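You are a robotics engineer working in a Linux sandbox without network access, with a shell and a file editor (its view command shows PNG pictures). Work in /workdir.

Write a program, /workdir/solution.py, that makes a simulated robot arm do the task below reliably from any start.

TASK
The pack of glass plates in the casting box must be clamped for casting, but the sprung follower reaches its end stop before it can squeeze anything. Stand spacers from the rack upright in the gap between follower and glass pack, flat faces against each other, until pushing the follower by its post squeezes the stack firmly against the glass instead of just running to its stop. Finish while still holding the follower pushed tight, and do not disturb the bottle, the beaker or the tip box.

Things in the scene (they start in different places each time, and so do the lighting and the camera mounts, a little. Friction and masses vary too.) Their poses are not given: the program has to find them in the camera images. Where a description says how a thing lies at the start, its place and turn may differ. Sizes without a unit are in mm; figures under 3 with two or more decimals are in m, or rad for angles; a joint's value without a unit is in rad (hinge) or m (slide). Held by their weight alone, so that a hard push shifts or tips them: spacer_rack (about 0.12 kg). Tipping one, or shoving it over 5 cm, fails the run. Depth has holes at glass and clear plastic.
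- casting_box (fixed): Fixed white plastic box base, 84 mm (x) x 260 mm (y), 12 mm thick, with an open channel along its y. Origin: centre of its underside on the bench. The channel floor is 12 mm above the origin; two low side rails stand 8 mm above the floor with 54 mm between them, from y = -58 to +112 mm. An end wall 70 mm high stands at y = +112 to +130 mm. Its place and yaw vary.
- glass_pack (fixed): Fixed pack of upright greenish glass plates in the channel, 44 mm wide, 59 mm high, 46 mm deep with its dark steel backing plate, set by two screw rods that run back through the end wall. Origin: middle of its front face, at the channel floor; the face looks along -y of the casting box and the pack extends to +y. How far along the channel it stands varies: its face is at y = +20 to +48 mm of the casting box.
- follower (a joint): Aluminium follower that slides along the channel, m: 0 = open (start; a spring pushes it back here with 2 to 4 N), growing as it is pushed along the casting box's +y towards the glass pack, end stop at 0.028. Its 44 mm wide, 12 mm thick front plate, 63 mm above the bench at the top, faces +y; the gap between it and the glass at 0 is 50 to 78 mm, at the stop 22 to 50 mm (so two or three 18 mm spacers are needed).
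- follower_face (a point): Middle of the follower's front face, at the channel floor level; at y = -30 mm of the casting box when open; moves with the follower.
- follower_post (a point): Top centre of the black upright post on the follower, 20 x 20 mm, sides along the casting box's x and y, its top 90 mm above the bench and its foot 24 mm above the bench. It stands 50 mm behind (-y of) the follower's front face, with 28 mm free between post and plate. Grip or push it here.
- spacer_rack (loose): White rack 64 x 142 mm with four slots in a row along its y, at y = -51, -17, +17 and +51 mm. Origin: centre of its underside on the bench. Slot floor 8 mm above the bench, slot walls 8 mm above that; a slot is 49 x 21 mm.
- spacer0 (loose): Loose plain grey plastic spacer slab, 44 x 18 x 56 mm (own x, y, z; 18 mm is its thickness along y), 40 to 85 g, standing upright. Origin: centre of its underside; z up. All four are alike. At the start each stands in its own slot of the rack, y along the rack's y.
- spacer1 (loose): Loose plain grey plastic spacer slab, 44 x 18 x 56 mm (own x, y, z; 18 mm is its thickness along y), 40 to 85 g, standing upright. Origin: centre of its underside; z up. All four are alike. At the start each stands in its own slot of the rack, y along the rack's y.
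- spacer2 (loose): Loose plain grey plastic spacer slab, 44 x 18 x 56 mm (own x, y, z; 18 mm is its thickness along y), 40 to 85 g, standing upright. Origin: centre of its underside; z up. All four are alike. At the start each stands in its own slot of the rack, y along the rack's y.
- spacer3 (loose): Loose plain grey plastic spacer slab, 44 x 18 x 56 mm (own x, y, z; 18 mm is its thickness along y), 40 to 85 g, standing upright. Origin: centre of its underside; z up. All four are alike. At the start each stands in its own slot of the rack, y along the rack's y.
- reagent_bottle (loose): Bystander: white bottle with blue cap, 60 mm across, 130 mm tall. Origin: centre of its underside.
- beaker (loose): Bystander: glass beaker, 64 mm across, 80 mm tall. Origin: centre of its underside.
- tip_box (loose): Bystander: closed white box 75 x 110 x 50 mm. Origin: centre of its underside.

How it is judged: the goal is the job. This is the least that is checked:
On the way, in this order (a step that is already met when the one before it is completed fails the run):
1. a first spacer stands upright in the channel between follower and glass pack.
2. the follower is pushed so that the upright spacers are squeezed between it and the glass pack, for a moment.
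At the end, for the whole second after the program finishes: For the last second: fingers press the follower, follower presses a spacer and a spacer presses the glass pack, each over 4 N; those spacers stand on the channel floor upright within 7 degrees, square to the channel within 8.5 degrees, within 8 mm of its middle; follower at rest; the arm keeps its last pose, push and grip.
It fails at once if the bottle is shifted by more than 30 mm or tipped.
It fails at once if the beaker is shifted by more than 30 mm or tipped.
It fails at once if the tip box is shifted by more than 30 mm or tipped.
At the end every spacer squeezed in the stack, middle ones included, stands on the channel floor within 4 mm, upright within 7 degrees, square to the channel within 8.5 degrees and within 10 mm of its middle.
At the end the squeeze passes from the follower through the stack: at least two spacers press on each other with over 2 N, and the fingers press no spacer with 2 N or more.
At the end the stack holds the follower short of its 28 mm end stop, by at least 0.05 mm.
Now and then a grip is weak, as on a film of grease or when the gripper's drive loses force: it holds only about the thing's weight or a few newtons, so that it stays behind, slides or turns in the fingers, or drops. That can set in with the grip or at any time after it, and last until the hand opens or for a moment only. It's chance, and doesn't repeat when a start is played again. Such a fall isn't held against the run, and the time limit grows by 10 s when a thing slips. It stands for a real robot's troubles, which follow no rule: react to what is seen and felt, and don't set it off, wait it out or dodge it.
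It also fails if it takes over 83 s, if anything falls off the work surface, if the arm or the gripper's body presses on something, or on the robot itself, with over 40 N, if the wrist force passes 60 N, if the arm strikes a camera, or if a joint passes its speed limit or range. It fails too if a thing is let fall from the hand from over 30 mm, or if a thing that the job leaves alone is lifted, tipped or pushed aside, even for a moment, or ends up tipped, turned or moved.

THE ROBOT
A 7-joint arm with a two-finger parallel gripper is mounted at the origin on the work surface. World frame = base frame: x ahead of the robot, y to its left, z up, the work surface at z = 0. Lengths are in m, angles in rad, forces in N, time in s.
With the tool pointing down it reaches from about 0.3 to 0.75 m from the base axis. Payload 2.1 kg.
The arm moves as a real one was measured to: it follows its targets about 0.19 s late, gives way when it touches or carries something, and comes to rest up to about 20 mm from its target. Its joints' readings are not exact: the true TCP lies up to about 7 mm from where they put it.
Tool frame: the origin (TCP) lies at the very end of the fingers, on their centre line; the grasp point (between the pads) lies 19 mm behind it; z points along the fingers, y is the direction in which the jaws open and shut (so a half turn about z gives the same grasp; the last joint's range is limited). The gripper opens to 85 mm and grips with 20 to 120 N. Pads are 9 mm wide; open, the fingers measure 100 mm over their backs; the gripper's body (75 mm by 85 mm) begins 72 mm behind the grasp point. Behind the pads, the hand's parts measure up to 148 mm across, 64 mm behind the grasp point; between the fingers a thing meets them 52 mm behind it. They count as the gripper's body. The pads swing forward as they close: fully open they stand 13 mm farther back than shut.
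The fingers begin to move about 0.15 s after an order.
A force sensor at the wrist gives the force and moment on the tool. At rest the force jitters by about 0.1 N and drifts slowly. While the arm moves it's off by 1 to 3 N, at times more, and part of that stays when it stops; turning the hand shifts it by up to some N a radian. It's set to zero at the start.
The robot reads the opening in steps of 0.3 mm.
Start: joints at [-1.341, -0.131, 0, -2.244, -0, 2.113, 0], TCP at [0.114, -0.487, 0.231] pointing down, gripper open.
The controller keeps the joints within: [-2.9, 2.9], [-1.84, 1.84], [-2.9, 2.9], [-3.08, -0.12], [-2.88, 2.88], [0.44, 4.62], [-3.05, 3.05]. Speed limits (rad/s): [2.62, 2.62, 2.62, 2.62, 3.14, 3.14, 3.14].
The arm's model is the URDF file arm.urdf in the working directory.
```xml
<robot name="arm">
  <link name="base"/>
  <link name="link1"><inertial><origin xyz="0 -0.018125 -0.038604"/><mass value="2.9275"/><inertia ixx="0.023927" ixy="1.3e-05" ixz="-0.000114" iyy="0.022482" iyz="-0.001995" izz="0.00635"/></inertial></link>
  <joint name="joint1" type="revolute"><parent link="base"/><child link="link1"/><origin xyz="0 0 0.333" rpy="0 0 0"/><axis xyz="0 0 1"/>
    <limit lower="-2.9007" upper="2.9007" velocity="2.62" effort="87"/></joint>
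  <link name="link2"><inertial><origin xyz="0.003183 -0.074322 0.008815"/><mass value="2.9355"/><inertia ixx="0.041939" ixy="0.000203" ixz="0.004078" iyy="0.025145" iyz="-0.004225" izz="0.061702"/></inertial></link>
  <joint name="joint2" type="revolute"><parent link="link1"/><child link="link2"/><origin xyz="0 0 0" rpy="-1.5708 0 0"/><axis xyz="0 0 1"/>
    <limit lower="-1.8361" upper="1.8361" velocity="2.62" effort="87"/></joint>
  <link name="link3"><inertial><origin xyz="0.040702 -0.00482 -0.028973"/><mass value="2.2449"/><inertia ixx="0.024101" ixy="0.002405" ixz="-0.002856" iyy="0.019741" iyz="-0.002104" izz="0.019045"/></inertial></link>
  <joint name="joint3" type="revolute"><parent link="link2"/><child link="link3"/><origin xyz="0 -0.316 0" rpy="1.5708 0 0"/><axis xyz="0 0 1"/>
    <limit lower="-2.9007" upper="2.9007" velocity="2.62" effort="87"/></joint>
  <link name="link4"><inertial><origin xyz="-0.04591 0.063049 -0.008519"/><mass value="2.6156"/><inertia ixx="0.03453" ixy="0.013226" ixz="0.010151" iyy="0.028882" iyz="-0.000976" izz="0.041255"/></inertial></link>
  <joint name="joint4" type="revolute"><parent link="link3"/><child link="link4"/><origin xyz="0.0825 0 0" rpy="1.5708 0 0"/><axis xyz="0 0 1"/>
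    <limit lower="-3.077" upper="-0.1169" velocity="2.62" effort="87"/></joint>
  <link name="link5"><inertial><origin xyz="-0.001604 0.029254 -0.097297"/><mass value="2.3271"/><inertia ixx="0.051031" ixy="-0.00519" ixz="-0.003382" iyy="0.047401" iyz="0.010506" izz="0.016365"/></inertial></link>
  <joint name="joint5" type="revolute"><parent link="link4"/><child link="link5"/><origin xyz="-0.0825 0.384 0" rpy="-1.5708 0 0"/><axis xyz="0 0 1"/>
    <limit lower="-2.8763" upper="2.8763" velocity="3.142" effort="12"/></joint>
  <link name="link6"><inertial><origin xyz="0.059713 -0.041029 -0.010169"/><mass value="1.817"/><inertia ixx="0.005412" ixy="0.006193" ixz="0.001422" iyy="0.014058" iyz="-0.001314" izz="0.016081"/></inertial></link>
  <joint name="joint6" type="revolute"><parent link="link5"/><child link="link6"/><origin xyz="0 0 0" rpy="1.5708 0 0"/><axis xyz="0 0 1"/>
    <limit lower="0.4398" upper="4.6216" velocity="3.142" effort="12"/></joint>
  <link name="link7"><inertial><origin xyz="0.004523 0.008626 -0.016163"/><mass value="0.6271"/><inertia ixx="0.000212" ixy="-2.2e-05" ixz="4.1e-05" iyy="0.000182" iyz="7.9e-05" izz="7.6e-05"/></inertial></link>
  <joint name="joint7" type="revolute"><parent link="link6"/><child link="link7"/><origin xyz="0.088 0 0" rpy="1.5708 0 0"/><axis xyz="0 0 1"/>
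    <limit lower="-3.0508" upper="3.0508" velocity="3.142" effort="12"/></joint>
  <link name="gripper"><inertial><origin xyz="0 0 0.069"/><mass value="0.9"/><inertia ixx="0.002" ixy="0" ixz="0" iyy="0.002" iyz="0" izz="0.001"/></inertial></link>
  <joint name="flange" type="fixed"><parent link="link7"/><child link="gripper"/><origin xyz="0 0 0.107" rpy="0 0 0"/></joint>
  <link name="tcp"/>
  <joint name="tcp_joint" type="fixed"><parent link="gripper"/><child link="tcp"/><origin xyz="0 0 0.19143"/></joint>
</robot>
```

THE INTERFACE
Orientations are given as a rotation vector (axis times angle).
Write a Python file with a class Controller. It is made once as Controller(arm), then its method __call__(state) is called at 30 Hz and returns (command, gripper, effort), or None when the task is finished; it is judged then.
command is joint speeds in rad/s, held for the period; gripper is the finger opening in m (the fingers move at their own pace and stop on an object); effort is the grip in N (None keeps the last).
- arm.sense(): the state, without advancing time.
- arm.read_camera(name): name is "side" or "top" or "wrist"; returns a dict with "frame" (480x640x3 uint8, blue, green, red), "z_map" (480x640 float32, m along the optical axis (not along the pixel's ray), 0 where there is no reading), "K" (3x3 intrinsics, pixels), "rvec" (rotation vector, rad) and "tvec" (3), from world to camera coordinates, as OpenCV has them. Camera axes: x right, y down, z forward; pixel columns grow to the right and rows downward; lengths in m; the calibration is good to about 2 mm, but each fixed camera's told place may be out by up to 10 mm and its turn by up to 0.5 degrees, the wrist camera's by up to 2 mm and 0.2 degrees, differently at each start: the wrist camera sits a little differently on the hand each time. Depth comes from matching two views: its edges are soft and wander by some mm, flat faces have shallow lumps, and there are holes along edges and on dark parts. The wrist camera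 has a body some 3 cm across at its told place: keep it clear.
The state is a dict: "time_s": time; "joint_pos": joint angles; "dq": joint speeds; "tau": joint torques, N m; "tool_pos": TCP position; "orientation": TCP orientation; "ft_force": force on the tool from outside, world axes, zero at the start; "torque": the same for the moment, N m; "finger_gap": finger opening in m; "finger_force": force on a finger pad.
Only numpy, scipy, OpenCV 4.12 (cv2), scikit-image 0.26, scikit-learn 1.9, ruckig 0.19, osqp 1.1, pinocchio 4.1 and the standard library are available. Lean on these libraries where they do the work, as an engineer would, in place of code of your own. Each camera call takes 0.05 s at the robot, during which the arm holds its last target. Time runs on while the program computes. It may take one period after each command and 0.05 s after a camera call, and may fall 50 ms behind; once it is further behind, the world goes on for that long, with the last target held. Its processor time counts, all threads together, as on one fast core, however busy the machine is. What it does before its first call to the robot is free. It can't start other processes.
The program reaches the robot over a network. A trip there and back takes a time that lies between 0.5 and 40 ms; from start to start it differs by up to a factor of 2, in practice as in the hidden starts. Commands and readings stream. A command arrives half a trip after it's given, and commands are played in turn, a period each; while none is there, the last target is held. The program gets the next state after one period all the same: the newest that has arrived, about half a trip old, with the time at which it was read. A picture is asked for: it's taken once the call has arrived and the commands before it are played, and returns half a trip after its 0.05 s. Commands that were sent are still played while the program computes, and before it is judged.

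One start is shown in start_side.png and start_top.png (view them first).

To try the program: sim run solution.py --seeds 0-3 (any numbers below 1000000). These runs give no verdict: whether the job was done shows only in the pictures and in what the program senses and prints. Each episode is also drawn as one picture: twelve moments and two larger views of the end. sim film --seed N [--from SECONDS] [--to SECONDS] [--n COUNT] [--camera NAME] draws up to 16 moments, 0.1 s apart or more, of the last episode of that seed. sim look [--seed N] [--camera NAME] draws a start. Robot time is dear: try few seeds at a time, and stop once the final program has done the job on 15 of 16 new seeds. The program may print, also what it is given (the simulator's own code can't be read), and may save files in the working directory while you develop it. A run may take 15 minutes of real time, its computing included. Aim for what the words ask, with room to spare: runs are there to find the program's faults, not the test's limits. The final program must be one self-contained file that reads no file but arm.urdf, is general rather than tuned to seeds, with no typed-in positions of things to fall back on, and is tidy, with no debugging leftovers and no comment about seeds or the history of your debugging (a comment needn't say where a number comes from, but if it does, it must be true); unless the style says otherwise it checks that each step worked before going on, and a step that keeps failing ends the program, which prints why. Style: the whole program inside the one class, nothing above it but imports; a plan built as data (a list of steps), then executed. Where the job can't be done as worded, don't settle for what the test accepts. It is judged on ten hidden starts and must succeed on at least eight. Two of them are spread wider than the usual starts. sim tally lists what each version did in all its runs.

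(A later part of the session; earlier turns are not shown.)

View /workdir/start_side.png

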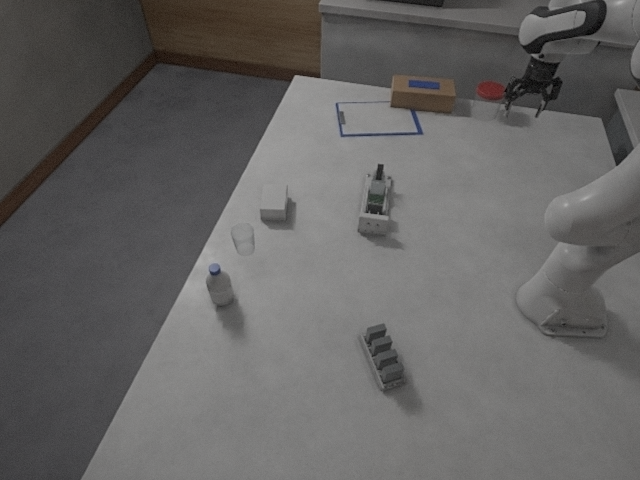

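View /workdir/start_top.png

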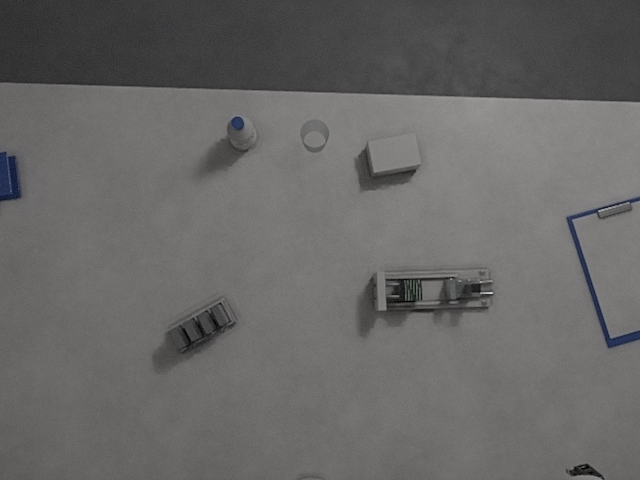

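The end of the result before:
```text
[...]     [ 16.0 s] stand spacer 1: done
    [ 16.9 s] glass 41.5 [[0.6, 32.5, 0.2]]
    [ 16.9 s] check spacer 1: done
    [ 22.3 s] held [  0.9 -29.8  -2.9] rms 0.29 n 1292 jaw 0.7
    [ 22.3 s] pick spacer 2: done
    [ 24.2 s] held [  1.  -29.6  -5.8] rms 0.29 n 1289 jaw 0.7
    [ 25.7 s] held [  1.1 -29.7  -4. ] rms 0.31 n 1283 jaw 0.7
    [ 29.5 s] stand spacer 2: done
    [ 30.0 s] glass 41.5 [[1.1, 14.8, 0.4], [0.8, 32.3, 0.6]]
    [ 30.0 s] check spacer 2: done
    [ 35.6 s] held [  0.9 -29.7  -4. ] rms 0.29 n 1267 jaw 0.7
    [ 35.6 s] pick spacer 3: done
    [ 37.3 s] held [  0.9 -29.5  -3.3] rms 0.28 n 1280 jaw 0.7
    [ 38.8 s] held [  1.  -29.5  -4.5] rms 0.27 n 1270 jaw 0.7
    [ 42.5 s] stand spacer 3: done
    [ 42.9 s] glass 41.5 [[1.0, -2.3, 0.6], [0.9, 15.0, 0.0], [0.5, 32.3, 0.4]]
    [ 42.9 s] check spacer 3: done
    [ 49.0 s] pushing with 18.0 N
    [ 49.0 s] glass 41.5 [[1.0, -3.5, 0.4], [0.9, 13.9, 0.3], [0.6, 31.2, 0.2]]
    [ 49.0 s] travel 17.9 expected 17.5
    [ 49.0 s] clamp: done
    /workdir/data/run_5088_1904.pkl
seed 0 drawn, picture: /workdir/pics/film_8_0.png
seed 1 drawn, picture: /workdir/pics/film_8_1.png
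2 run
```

View /workdir/pics/film_8_0.png

```bash
cd /workdir; cat > dev/show.py <<'E'
import sys,pickle,cv2,numpy as np
np.set_printoptions(precision=1,suppress=True,linewidth=170)
d=pickle.load(open(sys.argv[1],'rb'))
if len(sys.argv)>2:
    a,b,k=float(sys.argv[2]),float(sys.argv[3]),int(sys.argv[4]);L=d['log'];y=d['box'].yaw;R=np.array([[np.cos(y),-np.sin(y),0],[np.sin(y),np.cos(y),0],[0,0,1]])
    for i in range(4,len(L),k):
        st,p,o=L[i]
        if a<st['time_s']<b:print('%.2f'%st['time_s'],(st['tool_pos']-np.r_[d['box'].xy,d['box'].bench_z])@R*1e3,'err',(st['tool_pos']-L[i-4][1][:3])@R*1e3,'F',st['ft_force']@R,'gap %.1f/%.0f ff %.1f'%(st['finger_gap']*1e3,o*1e3,st['finger_force']))
else:
    im=[]
    for c in d['pics']:
        if c['name']=='wrist':
            f=np.clip(c['frame'][:,130:510]*1.4,0,255).astype('u1').copy();cv2.putText(f,'%.1f'%c['st']['time_s'],(5,25),0,.8,(0,0,255),2);im.append(f)
    while len(im)%6:im.append(im[0]*0)
    cv2.imwrite('m.png',np.vstack([np.hstack(im[i:i+6]) for i in range(0,len(im),6)]))
E
python3 dev/show.py data/run_5656_3145.pkl;python3 dev/show.py data/run_5656_3145.pkl 4 35 5; python3 dev/show.py data/run_5656_3145.pkl 51 57 5
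```

View /workdir/m.png

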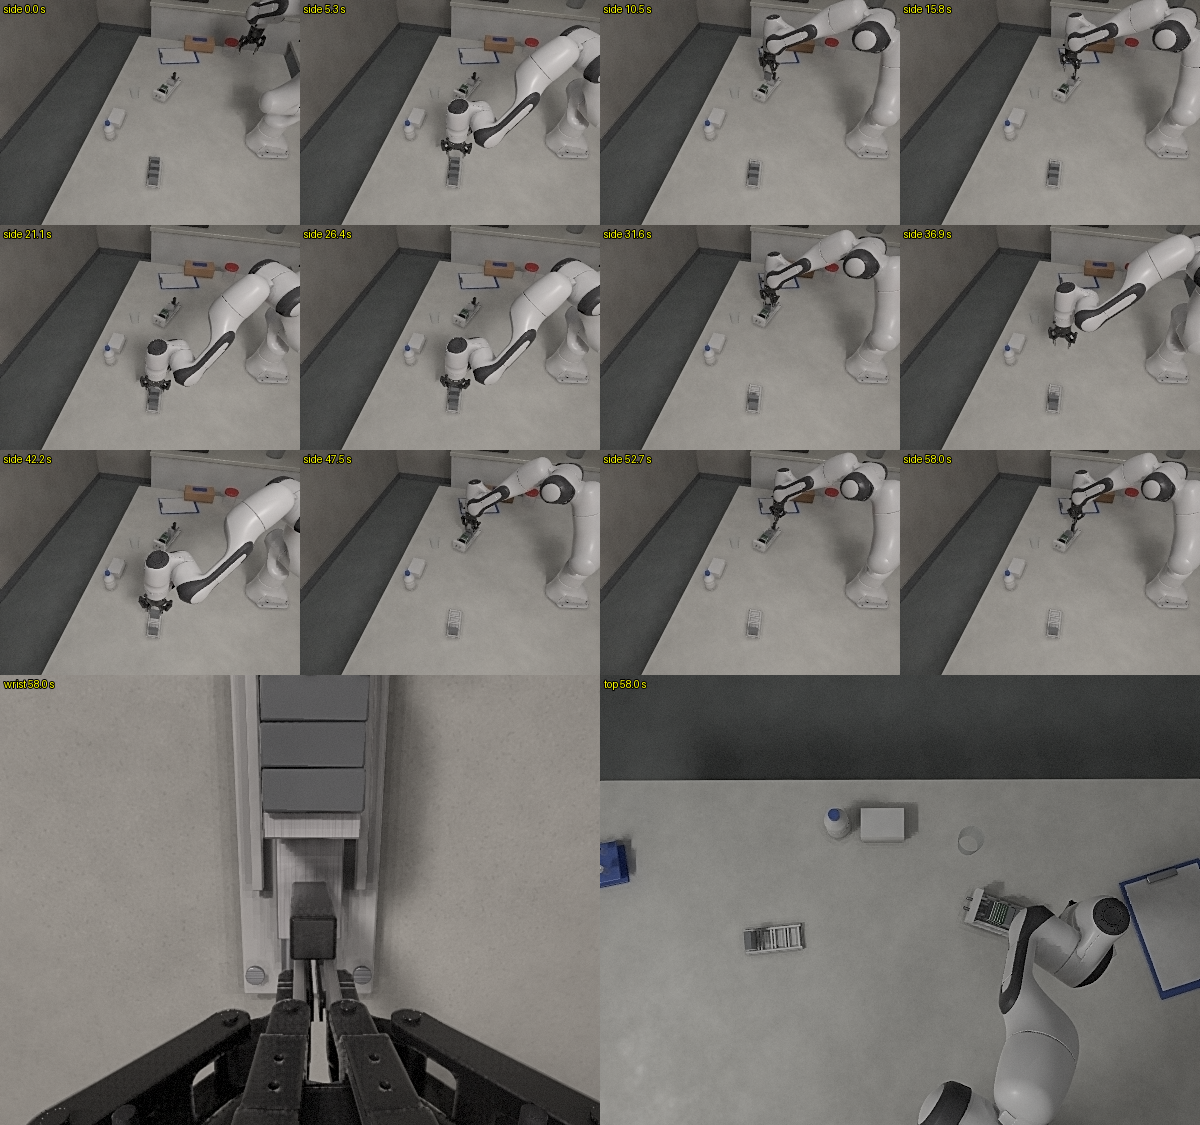

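```text
4.03 [-236.7  551.1  137.5] err [-0.8 -0.8 -0.4] F [-0.7  1.8  0.1] gap 63.9/64 ff 0.0
4.19 [-247.5  574.9  137.6] err [-2.   0.4 -0.2] F [0.5 0.6 0. ] gap 63.9/64 ff 0.0
4.36 [-249.6  579.8  137.6] err [-1.9  0.2 -0.2] F [ 0.3  0.3 -0.4] gap 63.9/64 ff 0.0
4.67 [-249.2  579.6  137.7] err [-1.5 -0.1 -0.1] F [ 0.3 -0.1 -0.4] gap 63.9/64 ff 0.0
4.83 [-247.3  574.8  132.3] err [-3.2  3.4  3.7] F [-0.2  1.8  1.6] gap 63.9/64 ff 0.0
5.00 [-235.4  548.4  101.4] err [-3.4  4.1  2.6] F [ 1.6 -0.3 -0.2] gap 63.9/64 ff 0.0
5.17 [-225.1  526.5   75.8] err [-0.7 -0.5 -3.9] F [ 1.1 -2.8 -2.8] gap 63.9/64 ff 0.0
5.33 [-224.4  527.    76.9] err [-0.4  0.7 -1.9] F [ 0.4  0.1 -0.3] gap 63.9/64 ff 0.0
5.50 [-223.2  527.5   79.8] err [0.8 1.2 0.9] F [ 0.3 -0.2 -0.1] gap 63.9/64 ff 0.0
5.67 [-223.2  527.2   79.8] err [0.9 0.9 0.9] F [0.6 0.1 0.1] gap 63.9/64 ff 0.0
5.83 [-224.1  526.1   78.3] err [-0.1 -0.2  1.4] F [ 0.7 -0.1  0.5] gap 63.9/64 ff 0.0
6.00 [-225.   525.1   66.7] err [-1.  -1.2  2.9] F [1.  0.8 1.2] gap 63.9/64 ff 0.0
6.17 [-224.7  525.4   46.4] err [-0.7 -0.9  1. ] F [ 0.1 -0.3  0.1] gap 63.9/64 ff 0.0
6.33 [-224.4  525.8   33. ] err [-0.3 -0.5 -1.8] F [ 0.2 -0.2 -0.6] gap 63.9/64 ff 0.0
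6.50 [-223.9  526.3   32.9] err [ 0.2 -0.  -1. ] F [0.3 0.1 0. ] gap 63.9/64 ff 0.0
6.67 [-223.6  526.5   33.6] err [ 0.5  0.2 -0.3] F [ 0.5  0.  -0. ] gap 63.9/0 ff 0.0
6.83 [-223.6  526.5   33.6] err [ 0.5  0.2 -0.3] F [ 0.2  0.2 -0.1] gap 57.9/0 ff 0.0
7.00 [-223.1  527.1   35.6] err [1.  0.8 1.8] F [0.4 0.4 0.1] gap 42.0/0 ff 63.5
7.17 [-223.3  526.8   35.3] err [0.7 0.5 1.4] F [ 0.3  0.4 -0.2] gap 42.0/0 ff 63.5
7.33 [-223.5  526.6   35.2] err [ 0.5  0.3 -2.5] F [ 0.6  0.1 -1.8] gap 42.0/0 ff 63.5
7.50 [-223.4  526.7   49.5] err [ 0.6  0.3 -6.7] F [ 0.1  0.1 -1.9] gap 42.0/0 ff 63.5
7.67 [-223.1  526.7   82.2] err [ 1.   0.4 -4.7] F [-0.4 -0.  -1.9] gap 42.0/0 ff 63.5
7.83 [-223.2  526.3  117.1] err [ 0.8  0.  -0.6] F [0.4 0.6 0.1] gap 42.0/0 ff 63.5
8.00 [-224.   525.3  137.3] err [ 0.  -1.   1.1] F [ 0.1 -0.2  0.3] gap 42.0/0 ff 63.5
8.24 [-224.9  524.4  138.6] err [-0.8 -1.9 -1.3] F [ 0.5  0.2 -0.5] gap 42.0/0 ff 63.6
8.41 [-224.3  523.6  138.1] err [-1.9  1.1 -1.8] F [-0.4  0.6 -0.9] gap 42.0/0 ff 63.6
8.57 [-215.3  507.3  139.7] err [-3.   7.1 -0.2] F [-0.1  1.9 -1.6] gap 42.0/0 ff 63.6
8.74 [-192.8  459.4  140.6] err [-2.   7.1  0.7] F [ 1.1  2.3 -0.1] gap 42.0/0 ff 63.6
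8.91 [-159.4  386.1  140.6] err [-0.7  5.1  0.7] F [ 0.5  0.1 -0.4] gap 42.0/0 ff 63.6
9.07 [-121.2  299.4  140.4] err [-1.2  4.6  0.4] F [ 1.2 -0.5  0.1] gap 42.0/0 ff 63.7
9.24 [-82.1 211.1 140.5] err [-1.9  5.2  0.5] F [ 1.6 -0.1 -1.6] gap 42.0/0 ff 63.7
9.41 [-46.5 132.6 140.9] err [-1.5  5.3  0.9] F [ 1.6 -1.3  1.3] gap 42.0/0 ff 63.7
9.57 [-19.6  72.7 141.3] err [-0.7  3.5  1.3] F [ 3.4 -1.3 -1.1] gap 42.0/0 ff 63.7
9.74 [ -4.8  37.5 141.3] err [-0.4  0.4  1.3] F [ 2.6 -1.6 -0.7] gap 42.0/0 ff 63.7
9.91 [ -0.6  26.5 141. ] err [-0.5 -1.   1. ] F [ 2.1 -0.8 -0.8] gap 42.0/0 ff 63.7
10.07 [ -0.8  27.5 140.8] err [-0.8  0.3  0.7] F [ 1.8  0.1 -0.6] gap 42.0/0 ff 63.7
10.32 [ -0.9  27.4 140.2] err [-0.9  0.1  0.2] F [ 2.  -0.1 -0.6] gap 42.0/0 ff 63.7
10.49 [ -1.5  26.9 136. ] err [-1.3 -0.7  3.5] F [ 2.5 -0.7  1.7] gap 42.0/0 ff 63.7
10.66 [ -1.5  27.7 109.5] err [-0.5 -1.1  1.5] F [ 2.9 -0.6 -1.9] gap 42.0/0 ff 63.7
10.82 [ -0.9  27.7 101.4] err [ 0.3 -1.2 -2.9] F [ 2.  -0.6 -0.7] gap 42.0/0 ff 63.7
10.99 [ -0.1  27.6 103.5] err [ 1.  -1.3 -0.8] F [ 1.9 -0.2 -0.9] gap 42.0/0 ff 63.7
11.16 [  0.3  27.6 104.9] err [ 1.5 -1.3  0.6] F [ 1.7 -0.3 -0.7] gap 42.0/0 ff 63.7
11.32 [ -0.1  27.6 104.6] err [ 1.  -1.3  0.2] F [ 1.7 -0.4 -0.8] gap 42.0/0 ff 63.7
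11.49 [ -0.9  27.9 103.9] err [ 0.3 -1.  -0.5] F [ 1.9 -0.2 -1. ] gap 42.0/0 ff 63.7
11.66 [ -1.   28.  103.8] err [ 0.1 -0.9 -0.5] F [ 2.  -0.3 -0.6] gap 42.0/0 ff 63.7
11.91 [ -1.1  28.  104.4] err [ 0.1 -0.9  0.1] F [ 2.1 -0.3 -0.5] gap 42.0/0 ff 63.7
12.07 [ -1.7  28.1 103.4] err [-0.5 -0.8  1. ] F [ 2.1  0.  -0.6] gap 42.0/0 ff 63.7
12.24 [-2.5 28.2 98.7] err [-1.4 -0.7  2.4] F [ 1.9  0.1 -0.4] gap 42.0/0 ff 63.7
12.41 [-1.6 28.3 88.6] err [-0.4 -0.6  2.6] F [ 1.3  0.1 -0.5] gap 42.0/0 ff 63.7
12.57 [-0.8 28.4 74.3] err [ 0.3 -0.5  1. ] F [ 2.   0.4 -0.5] gap 42.0/0 ff 63.7
12.74 [-1.9 28.6 59.8] err [-0.7 -0.3 -0.7] F [ 1.9 -0.5 -0.4] gap 42.0/0 ff 63.7
12.91 [-1.7 28.6 49.8] err [-0.6 -0.2 -0.5] F [ 2.  -0.4 -1.1] gap 42.0/0 ff 63.7
13.07 [-1.2 28.8 44.4] err [-0.  -0.   0.3] F [ 2.3 -0.  -1. ] gap 42.0/0 ff 63.7
13.24 [-1.4 29.1 42.7] err [-0.3  0.3  0.4] F [ 2.  -0.2 -0.7] gap 42.0/0 ff 63.7
13.41 [-1.5 29.4 42.5] err [-0.3  0.   0.5] F [ 2.1 -0.6 -0.5] gap 42.0/0 ff 63.7
13.57 [-0.7 33.5 41.1] err [0.4 0.1 0.3] F [ 2.1 -0.3 -1. ] gap 42.0/0 ff 63.7
13.74 [-0.5 36.1 40.1] err [ 0.7  0.8 -0.1] F [ 2.1 -0.5 -0.7] gap 42.0/0 ff 63.7
13.91 [-1.3 36.2 38.2] err [-0.1  0.9  0.9] F [-4.5 -0.9 22. ] gap 42.0/0 ff 66.9
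14.07 [-0.6 36.2 38.3] err [0.6 0.9 2.1] F [ 1.8 -0.4  1.5] gap 42.0/0 ff 64.0
14.24 [-0.6 36.2 38.3] err [0.6 0.9 2.1] F [ 1.8 -0.4  1.3] gap 42.0/64 ff 64.0
14.41 [-0.7 36.2 38.1] err [0.5 0.9 1.8] F [ 2.  -0.1  0.2] gap 47.6/64 ff 0.0
14.57 [-1.3 36.2 36.7] err [-0.2  0.9  0.5] F [ 2.  -0.3  0. ] gap 63.9/64 ff 0.0
14.74 [-1.4 36.3 36.4] err [-0.3  1.   0.2] F [ 2.  -0.3 -0.2] gap 63.9/64 ff 0.0
14.91 [-0.1 36.1 39.7] err [ 1.   0.8 -3.2] F [ 1.7 -0.8 -2.1] gap 63.9/64 ff 0.0
15.07 [ 1.7 35.8 66.2] err [ 2.8  0.5 -5.9] F [ 1.3  0.3 -0.9] gap 63.9/64 ff 0.0
15.24 [  1.5  35.4 109.9] err [ 2.7  0.1 -1.6] F [ 2.4  0.7 -0. ] gap 63.9/64 ff 0.0
15.41 [ -0.1  35.3 139.3] err [1.1 0.  3. ] F [ 2.3 -0.6  2.3] gap 63.9/64 ff 0.0
15.57 [ -1.6  35.4 141.5] err [-0.5  0.3  1.5] F [ 2.1 -0.6  0.2] gap 63.9/64 ff 0.0
15.74 [ -2.   22.4 138.5] err [-1.4  6.5 -1.5] F [3.1 2.  0.2] gap 63.9/64 ff 0.0
15.91 [ -0.8  -8.8 139.3] err [-0.7 -0.1 -0.8] F [ 2.4 -1.8 -0.7] gap 63.9/64 ff 0.0
16.07 [ -0.5 -12.2 140.2] err [-0.5 -2.2  0.2] F [ 2.2 -0.   0.1] gap 63.9/64 ff 0.0
16.32 [ -0.5 -10.3 140.3] err [-0.5 -0.3  0.2] F [ 1.9 -0.1 -0.1] gap 63.9/64 ff 0.0
16.48 [ -0.4  -9.5 140.2] err [ 0.3 -1.1  0.2] F [ 2.1 -0.8 -0.2] gap 63.9/64 ff 0.0
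16.65 [ -4.3   1.5 139.5] err [ 2.3 -4.1 -0.6] F [ 2.6 -1.8  0.1] gap 63.9/64 ff 0.0
16.82 [-17.5  36.2 139. ] err [ 3.9 -4.9 -1. ] F [ 2.7 -1.2  0.7] gap 63.9/64 ff 0.0
16.98 [-41.2  96.3 139.5] err [ 4.9 -3.3 -0.5] F [ 2.7 -1.4  0.2] gap 63.9/64 ff 0.0
17.15 [-74.1 175.5 140. ] err [ 4.5 -1.7 -0. ] F [1.1 0.2 1.6] gap 63.9/64 ff 0.0
17.32 [-112.9  265.   139.7] err [ 3.2 -1.4 -0.3] F [ 0.7 -0.2 -0.1] gap 63.9/64 ff 0.0
17.48 [-152.9  355.   139.2] err [ 1.6 -2.7 -0.8] F [ 1.8  1.8 -1.7] gap 63.9/64 ff 0.0
17.65 [-188.3  437.4  139.3] err [ 1.2 -3.5 -0.7] F [ 0.2  2.4 -0.9] gap 63.9/64 ff 0.0
17.82 [-216.8  504.7  139.6] err [ 0.7 -3.1 -0.3] F [ 0.8  0.5 -0.1] gap 63.9/64 ff 0.0
17.98 [-236.8  551.   139.9] err [-0.5 -1.6  0. ] F [-1.6  1.6 -0.1] gap 63.9/64 ff 0.0
18.15 [-247.4  574.4  140. ] err [-1.8 -0.2  0.1] F [-0.5  0.8 -0.4] gap 63.9/64 ff 0.0
18.32 [-249.4  579.4  139.9] err [-1.7 -0.3  0. ] F [ 0.3  0.3 -0.1] gap 63.9/64 ff 0.0
18.48 [-248.   578.2  139.9] err [-0.3 -1.4  0. ] F [ 0.5 -0.2 -0.3] gap 63.9/64 ff 0.0
18.73 [-247.9  578.7  139.9] err [-0.2 -0.9  0.1] F [0.4 0.3 0.3] gap 63.9/64 ff 0.0
18.90 [-246.8  574.5  128.1] err [-1.4  1.   4.9] F [0.3 1.3 2.1] gap 63.9/64 ff 0.0
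19.07 [-242.5  562.3   90.8] err [-1.4  1.   0.9] F [-0.4 -1.  -1.8] gap 63.9/64 ff 0.0
19.23 [-239.9  557.3   74.3] err [-0.3 -0.1 -4.7] F [-0.  -0.4 -0.9] gap 63.9/64 ff 0.0
19.40 [-238.8  558.7   78.4] err [ 0.8  1.3 -0.5] F [ 0.5 -0.2 -0.5] gap 63.9/64 ff 0.0
19.57 [-238.2  559.1   80.4] err [1.3 1.8 1.4] F [0.6 0.1 0.2] gap 63.9/64 ff 0.0
19.73 [-238.7  557.8   79.4] err [0.9 0.5 0.4] F [0.4 0.1 0.1] gap 63.9/64 ff 0.0
19.90 [-239.3  556.9   78.6] err [ 0.3 -0.4 -0.4] F [ 0.2  0.  -0.1] gap 63.9/64 ff 0.0
20.07 [-239.6  557.    78.5] err [ 0.  -0.3  0.4] F [0.7 0.2 0.2] gap 63.9/64 ff 0.0
20.23 [-240.3  556.5   70.9] err [-0.7 -0.9  3.5] F [ 0.1 -0.2  0.5] gap 63.9/64 ff 0.0
20.40 [-240.5  556.2   51.1] err [-0.9 -1.1  2.1] F [0.3 0.1 0.1] gap 63.9/64 ff 0.0
20.57 [-240.2  556.6   34.6] err [-0.7 -0.7 -1.4] F [ 0.6  0.1 -1. ] gap 63.9/64 ff 0.0
20.73 [-239.9  557.    32.4] err [-0.3 -0.3 -1.6] F [ 0.2  0.2 -0.3] gap 63.9/64 ff 0.0
20.90 [-239.4  557.4   33.5] err [ 0.1  0.  -0.4] F [ 0.5  0.1 -0.1] gap 63.9/0 ff 0.0
21.07 [-239.4  557.4   33.6] err [ 0.2  0.  -0.4] F [ 0.4  0.1 -0.1] gap 63.9/0 ff 0.0
21.23 [-239.4  557.4   33.6] err [ 0.2  0.  -0.4] F [-3.7 -3.8 24.2] gap 43.3/0 ff 20.7
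21.40 [-239.   557.9   35.4] err [0.6 0.6 1.5] F [ 0.6  0.5 -0.6] gap 42.0/0 ff 63.5
21.57 [-239.3  557.6   34.5] err [ 0.3  0.2 -0.4] F [ 0.5  0.2 -1.6] gap 43.6/0 ff 9.9
21.73 [-239.   557.8   41.3] err [ 0.5  0.4 -5.6] F [ 0.6  0.4 -2. ] gap 43.6/0 ff 8.3
21.90 [-238.7  557.9   68.1] err [ 0.8  0.6 -5.8] F [ 0.1  0.1 -0.4] gap 36.0/0 ff 0.0
22.07 [-238.3  558.1  105.6] err [ 1.3  0.8 -0.7] F [0.9 0.2 1.3] gap 0.3/0 ff 0.0
22.23 [-238.9  557.   133.2] err [ 0.6 -0.3  2.4] F [ 0.  -0.4  1.5] gap 0.0/0 ff 0.0
22.40 [-239.7  556.2  141.5] err [-0.2 -1.1  1.8] F [0.4 0.4 0.4] gap 0.0/64 ff 0.0
22.57 [-241.   557.5  139.2] err [-0.1 -3.5 -0.7] F [ 1.1 -1.9  0.1] gap 1.3/64 ff 0.0
22.73 [-246.9  576.1  139.8] err [ 0.3 -2.2 -0.2] F [-0.7  1.5  0.9] gap 26.0/64 ff 0.0
22.90 [-248.2  580.   140.5] err [-0.5  0.4  0.6] F [0.5 0.1 0.1] gap 50.9/64 ff 0.0
23.07 [-248.2  580.   140.5] err [-0.5  0.4  0.6] F [ 0.3 -0.1  0.1] gap 63.9/64 ff 0.0
23.32 [-248.2  580.   140.4] err [-0.5  0.3  0.4] F [ 0.4  0.2 -0. ] gap 63.9/64 ff 0.0
23.48 [-248.1  578.2  136.9] err [-1.4  0.9  3.2] F [0.3 1.  2.2] gap 63.9/64 ff 0.0
23.65 [-244.2  567.4  106.3] err [-2.1  1.4  3.9] F [-0.2 -0.2 -0.6] gap 63.9/64 ff 0.0
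23.82 [-239.4  557.3   76.4] err [-0.6 -0.4 -3.6] F [ 1.5 -0.5 -2.4] gap 63.9/64 ff 0.0
23.98 [-238.1  557.8   77. ] err [ 0.5  0.5 -1.9] F [ 0.6 -0.1  0.1] gap 63.9/64 ff 0.0
24.15 [-237.3  558.8   80.2] err [1.4 1.5 1.2] F [0.4 0.2 0.3] gap 63.9/64 ff 0.0
24.32 [-237.6  558.4   80. ] err [1.  1.1 1. ] F [0.4 0.1 0. ] gap 63.9/64 ff 0.0
24.48 [-238.5  557.4   78.9] err [ 0.1  0.  -0.1] F [ 0.4  0.  -0.4] gap 63.9/64 ff 0.0
24.65 [-238.7  557.2   78.6] err [-0.1 -0.2 -0.3] F [0.3 0.2 0. ] gap 63.9/64 ff 0.0
24.82 [-239.1  556.8   75.8] err [-0.5 -0.6  2.6] F [0.1 0.  0.5] gap 63.9/64 ff 0.0
24.98 [-239.5  556.4   59.5] err [-0.9 -0.9  3. ] F [ 0.2 -0.4  0.4] gap 63.9/64 ff 0.0
25.15 [-239.5  556.6   39.5] err [-0.9 -0.7 -0.2] F [ 0.3 -0.5 -0.6] gap 63.9/64 ff 0.0
25.32 [-239.2  557.    31.9] err [-0.6 -0.4 -2.1] F [ 0.4  0.1 -0.8] gap 63.9/64 ff 0.0
25.48 [-238.8  557.5   33.3] err [-0.2  0.2 -0.7] F [0.4 0.2 0. ] gap 63.9/64 ff 0.0
25.65 [-238.7  557.7   33.6] err [-0.1  0.4 -0.3] F [ 0.5  0.1 -0.1] gap 63.9/0 ff 0.0
25.82 [-238.7  557.7   33.6] err [-0.1  0.4 -0.3] F [ 0.3  0.  -0.2] gap 52.9/0 ff 0.0
25.98 [-238.3  558.4   35.5] err [0.3 1.  1.5] F [ 0.5  0.3 -0.3] gap 42.0/0 ff 63.6
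26.15 [-238.6  558.1   34.8] err [0.  0.7 0.8] F [ 0.7 -0.1 -0.8] gap 42.0/0 ff 63.6
26.32 [-238.5  558.1   36.5] err [ 0.1  0.7 -3.6] F [ 0.5 -0.1 -2.2] gap 42.0/0 ff 63.6
26.48 [-238.5  558.1   54.8] err [ 0.2  0.7 -6.8] F [ 0.6  0.3 -1.5] gap 42.0/0 ff 63.6
26.65 [-238.1  558.3   89.7] err [ 0.6  0.9 -3.9] F [ 0.3  0.9 -0.5] gap 42.0/0 ff 63.6
26.82 [-238.4  557.7  122.7] err [ 0.2  0.3 -0. ] F [-0.7 -0.5 -0.1] gap 42.0/0 ff 63.6
26.98 [-239.2  556.6  139. ] err [-0.6 -0.8  1.1] F [ 0.1 -0.5  0. ] gap 42.0/0 ff 63.6
27.23 [-239.9  555.8  138.2] err [-1.3 -1.5 -1.7] F [ 0.3  0.2 -1.1] gap 42.0/0 ff 63.6
27.39 [-237.8  553.9  138.4] err [-1.5  1.9 -1.5] F [-0.2  1.5 -1.3] gap 42.0/0 ff 63.6
27.56 [-227.3  533.8  140. ] err [-1.3  5.3  0. ] F [-0.2  2.1 -1.2] gap 42.0/0 ff 63.7
27.73 [-206.   486.6  140.6] err [-0.4  5.1  0.6] F [-0.8  1.9 -1.4] gap 42.0/0 ff 63.7
27.89 [-175.5  416.7  140.6] err [0.  4.2 0.6] F [ 1.5  0.6 -1.1] gap 42.0/0 ff 63.7
28.06 [-139.2  332.2  140.4] err [-0.3  3.9  0.4] F [1.6 0.1 0.6] gap 42.0/0 ff 63.7
28.23 [-101.9  242.5  140.4] err [-2.1  3.9  0.4] F [-0.   0.3 -0.5] gap 42.0/0 ff 63.7
28.39 [-65.1 159.  140.8] err [-2.   4.6  0.8] F [ 2.  -0.8 -0.4] gap 42.0/0 ff 63.8
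28.56 [-34.4  89.4 141.3] err [-1.4  4.   1.2] F [ 1.9 -2.2 -1.5] gap 43.0/0 ff 30.6
28.73 [-13.4  39.9 141.5] err [-0.8  1.5  1.4] F [ 1.8 -1.3 -0.4] gap 41.3/0 ff 67.1
28.89 [ -3.1  14.  141.2] err [-0.7 -0.9  1.2] F [ 2.4 -1.5 -0.7] gap 41.3/0 ff 67.1
29.06 [ -0.9   8.9 140.9] err [-0.9 -0.7  0.8] F [ 2.  -0.3 -0.6] gap 41.3/0 ff 67.1
29.23 [ -1.   10.5 140.6] err [-1.   1.   0.6] F [ 1.9 -0.4 -1. ] gap 41.3/0 ff 67.2
29.48 [ -0.9  10.4 139.6] err [-0.9  0.8  1. ] F [2.1 0.1 0.5] gap 41.3/0 ff 67.2
29.64 [ -1.5  10.6 120.3] err [-0.7 -0.5  4. ] F [ 1.7  0.2 -2.2] gap 41.3/0 ff 67.2
29.81 [ -1.1  10.6 105.1] err [ 0.  -1.  -3.1] F [ 1.8  0.2 -1.5] gap 41.3/0 ff 67.2
29.98 [ -0.5  10.7 106.6] err [ 0.7 -0.9 -1.6] F [ 1.9  0.4 -0.9] gap 41.3/0 ff 67.2
30.14 [  0.2  11.  108.3] err [ 1.3 -0.6  0.2] F [ 1.9 -0.2 -0.5] gap 41.3/0 ff 67.2
30.31 [  0.2  11.  108.6] err [ 1.3 -0.6  0.5] F [ 2.1 -0.1 -0.7] gap 41.3/0 ff 67.2
30.48 [ -0.6  11.1 107.9] err [ 0.6 -0.4 -0.2] F [ 1.9 -0.2 -1. ] gap 41.3/0 ff 67.2
30.73 [ -1.   11.4 107.7] err [ 0.1 -0.2 -0.5] F [ 2.1 -0.2 -0.8] gap 41.3/0 ff 67.2
30.89 [ -1.1  11.5 107.6] err [ 0.1 -0.1  0.2] F [ 2.  -0.2 -0.5] gap 41.3/0 ff 67.2
31.06 [ -2.   11.7 105. ] err [-0.9  0.1  2. ] F [ 1.9 -0.3 -0.4] gap 41.3/0 ff 67.2
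31.23 [-2.3 11.8 97.2] err [-1.2  0.2  2.8] F [ 2.3  0.3 -0.2] gap 41.3/0 ff 67.2
31.39 [-1.  11.6 84.3] err [ 0.2 -0.   1.9] F [ 1.5 -0.3 -0.5] gap 41.3/0 ff 67.2
31.56 [-1.1 11.6 69.2] err [ 0.1  0.  -0.1] F [ 2.1 -0.4 -0.8] gap 41.3/0 ff 67.2
31.73 [-1.9 11.8 56.8] err [-0.7  0.2 -0.9] F [ 1.4  0.  -0.8] gap 41.3/0 ff 67.3
31.89 [-1.3 11.8 49.8] err [-0.2  0.2 -0.1] F [ 1.9 -0.  -1. ] gap 41.3/0 ff 67.3
32.06 [-1.2 11.6 47. ] err [-0.1  0.1  0.5] F [ 1.7  0.1 -0.7] gap 41.3/0 ff 67.3
32.23 [-1.4 11.5 46.7] err [-0.2 -0.1  0.6] F [ 1.9 -0.1 -0.6] gap 41.3/0 ff 67.3
32.39 [-1.2 12.  45.8] err [-0.1 -2.3  0.6] F [ 2.  -0.2 -0.4] gap 41.3/0 ff 67.3
32.56 [-1.1 14.7 44. ] err [ 0.1 -3.1 -0.2] F [ 1.8  0.1 -0.6] gap 41.3/0 ff 67.3
32.73 [-1.9 16.3 43. ] err [-0.8 -1.7 -0. ] F [ 2.  -0.1  0.1] gap 41.3/0 ff 67.3
32.89 [-1.  16.7 42.2] err [ 0.1 -1.3  2.1] F [ 2.  -0.4 -0.7] gap 41.3/0 ff 67.3
33.06 [-0.8 16.7 42. ] err [ 0.3 -1.4  1.9] F [ 1.5 -0.3  0.9] gap 41.3/64 ff 67.4
33.23 [-0.8 16.7 42. ] err [ 0.3 -1.4  1.9] F [ 1.7 -0.2  1.2] gap 41.3/64 ff 67.4
33.39 [-1.2 16.8 41.1] err [-0.1 -1.3  1. ] F [1.7 0.1 0.4] gap 62.3/64 ff 0.0
33.56 [-1.5 16.8 40.6] err [-0.3 -1.3  0.5] F [ 2.1 -0.2  0.2] gap 63.9/64 ff 0.0
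33.73 [-1.3 16.8 41. ] err [-0.1 -1.3 -0.9] F [ 1.7 -0.1 -0.9] gap 63.9/64 ff 0.0
33.89 [ 1.  16.5 57.3] err [ 2.1 -1.5 -6. ] F [ 2.7 -0.7 -1.1] gap 63.9/64 ff 0.0
34.06 [ 1.4 16.6 98.5] err [ 2.5 -1.5 -3.6] F [ 2.9 -0.4  0.6] gap 63.9/64 ff 0.0
34.23 [  0.2  16.8 135.1] err [ 1.4 -1.2  2.3] F [ 2.3 -0.6  1.5] gap 63.9/64 ff 0.0
34.39 [ -1.5  17.1 142.8] err [-0.3 -1.   2.8] F [ 1.7 -0.5  0.3] gap 63.9/64 ff 0.0
34.56 [ -2.1  10.1 138.9] err [-1.5  6.1 -1.2] F [ 0.7  1.4 -0.1] gap 63.9/64 ff 0.0
34.73 [ -0.3  -7.5 138.7] err [-0.3  2.5 -1.3] F [ 2.3 -1.7  0.1] gap 63.9/64 ff 0.0
34.89 [  0.3  -8.1 140. ] err [ 0.3  1.9 -0.1] F [1.9 0.5 0. ] gap 63.9/64 ff 0.0
51.12 [  -0.9 -110.8  109.1] err [-0.9 -3.8 -0.9] F [ 1.9 -0.2 -0.2] gap 2.0/2 ff 0.0
51.29 [   0.4 -107.2  109.3] err [ 0.4 -0.2 -0.7] F [1.9 0.3 0.3] gap 2.0/2 ff 0.0
51.46 [   0.7 -106.9  109.5] err [ 0.7  0.1 -0.5] F [ 1.8 -0.2 -0.2] gap 2.0/2 ff 0.0
51.62 [   0.5 -106.7  108.9] err [0.5 0.3 1.6] F [ 2.3 -0.1  0.5] gap 2.0/2 ff 0.0
51.79 [  -0.  -106.3   99.9] err [-0.   0.7  4.4] F [ 2.2 -0.5  0.6] gap 2.0/2 ff 0.0
51.96 [   0.1 -106.2   81.3] err [0.1 0.8 1.7] F [ 1.4 -0.6 -1.1] gap 2.0/2 ff 0.0
52.12 [   0.5 -106.2   67.8] err [ 0.5  0.8 -1.8] F [ 1.7  0.  -0.7] gap 2.0/2 ff 0.0
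52.29 [   0.9 -106.4   66.8] err [ 0.9  0.6 -1.2] F [ 1.6 -0.2 -0.1] gap 2.0/2 ff 0.0
52.46 [   1.1 -106.9   67.7] err [ 1.1  0.1 -0.4] F [ 1.9 -0.3  0.2] gap 2.0/2 ff 0.0
52.62 [   1.1 -107.1   67.7] err [ 1.1 -0.1 -0.4] F [ 2.  -0.2 -0. ] gap 2.0/2 ff 0.0
52.79 [   1.  -107.    67.6] err [ 1.  -1.  -0.4] F [ 2.1 -0.1 -0.1] gap 2.0/2 ff 0.0
52.96 [   0.5 -106.6   67.3] err [ 0.5 -3.  -0.7] F [ 2.1 -0.6  0.3] gap 2.0/2 ff 0.0
53.12 [  -0.2 -102.8   67.3] err [-0.2 -3.3 -0.8] F [ 1.9 -0.4  0.1] gap 2.0/2 ff 0.0
53.29 [ -0.2 -96.   67.6] err [-0.2 -1.8 -0.4] F [ 2.1 -2.3 -1. ] gap 2.0/2 ff 1.1
53.46 [ -0.2 -92.6  67.6] err [-0.2 -4.1 -0.4] F [ 1.8 -3.   0.2] gap 2.0/2 ff 1.3
53.62 [ -0.3 -88.2  67.6] err [-0.3 -5.  -0.4] F [ 2.4 -3.2 -1.1] gap 2.0/2 ff 1.5
53.79 [ -0.3 -82.1  67.6] err [-0.3 -3.  -0.4] F [ 2.2 -3.4 -1. ] gap 2.0/2 ff 1.6
53.96 [ -0.2 -78.4  67.6] err [-0.2 -1.7 -0.4] F [ 1.4 -6.2 -1.2] gap 2.0/2 ff 3.4
54.12 [ -0.3 -78.5  67.6] err [-0.3 -2.6 -0.4] F [ 2.5 -4.7 -1.2] gap 2.0/2 ff 2.1
54.29 [ -0.3 -78.4  67.7] err [-0.3 -2.6 -0.4] F [ 2.3 -5.8 -1.2] gap 2.0/2 ff 2.8
54.46 [ -0.2 -78.1  67.6] err [-0.2 -2.4 -0.4] F [ 1.8 -7.9 -1.6] gap 2.0/2 ff 3.8
54.62 [ -0.1 -77.9  67.7] err [-0.1 -2.2 -0.4] F [  1.3 -10.3  -1.2] gap 2.0/2 ff 5.0
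54.79 [ -0.1 -77.7  67.6] err [-0.1 -2.  -0.4] F [  1.2 -12.5  -1.3] gap 2.0/2 ff 6.1
54.96 [ -0.1 -77.5  67.6] err [-0.1 -1.8 -0.4] F [  1.  -14.7  -1.1] gap 2.0/2 ff 7.2
55.12 [ -0.1 -77.4  67.6] err [-0.1 -1.6 -0.4] F [  1.  -16.2  -1.2] gap 2.0/2 ff 8.0
55.29 [ -0.1 -77.3  67.6] err [-0.1 -1.6 -0.4] F [  1.  -17.2  -1.3] gap 2.0/2 ff 8.4
55.46 [ -0.1 -77.3  67.6] err [-0.1 -1.5 -0.4] F [  1.1 -17.5  -1.3] gap 2.0/2 ff 8.7
55.62 [ -0.1 -77.3  67.6] err [-0.1 -1.5 -0.4] F [  1.2 -18.   -1.2] gap 2.0/2 ff 8.8
55.79 [ -0.1 -77.3  67.6] err [-0.1 -1.5 -0.4] F [  1.2 -18.1  -1.3] gap 2.0/2 ff 8.9
55.96 [ -0.1 -77.3  67.6] err [-0.1 -1.5 -0.4] F [  1.  -18.1  -1.4] gap 2.0/2 ff 8.9
56.12 [ -0.1 -77.3  67.6] err [-0.1 -1.5 -0.4] F [  1.1 -18.1  -1.2] gap 2.0/2 ff 9.0
56.29 [ -0.1 -77.2  67.6] err [-0.1 -1.5 -0.4] F [  1.  -18.3  -1.3] gap 2.0/2 ff 9.0
56.46 [ -0.1 -77.2  67.6] err [-0.1 -1.5 -0.4] F [  1.1 -18.1  -1.3] gap 2.0/2 ff 9.0
```

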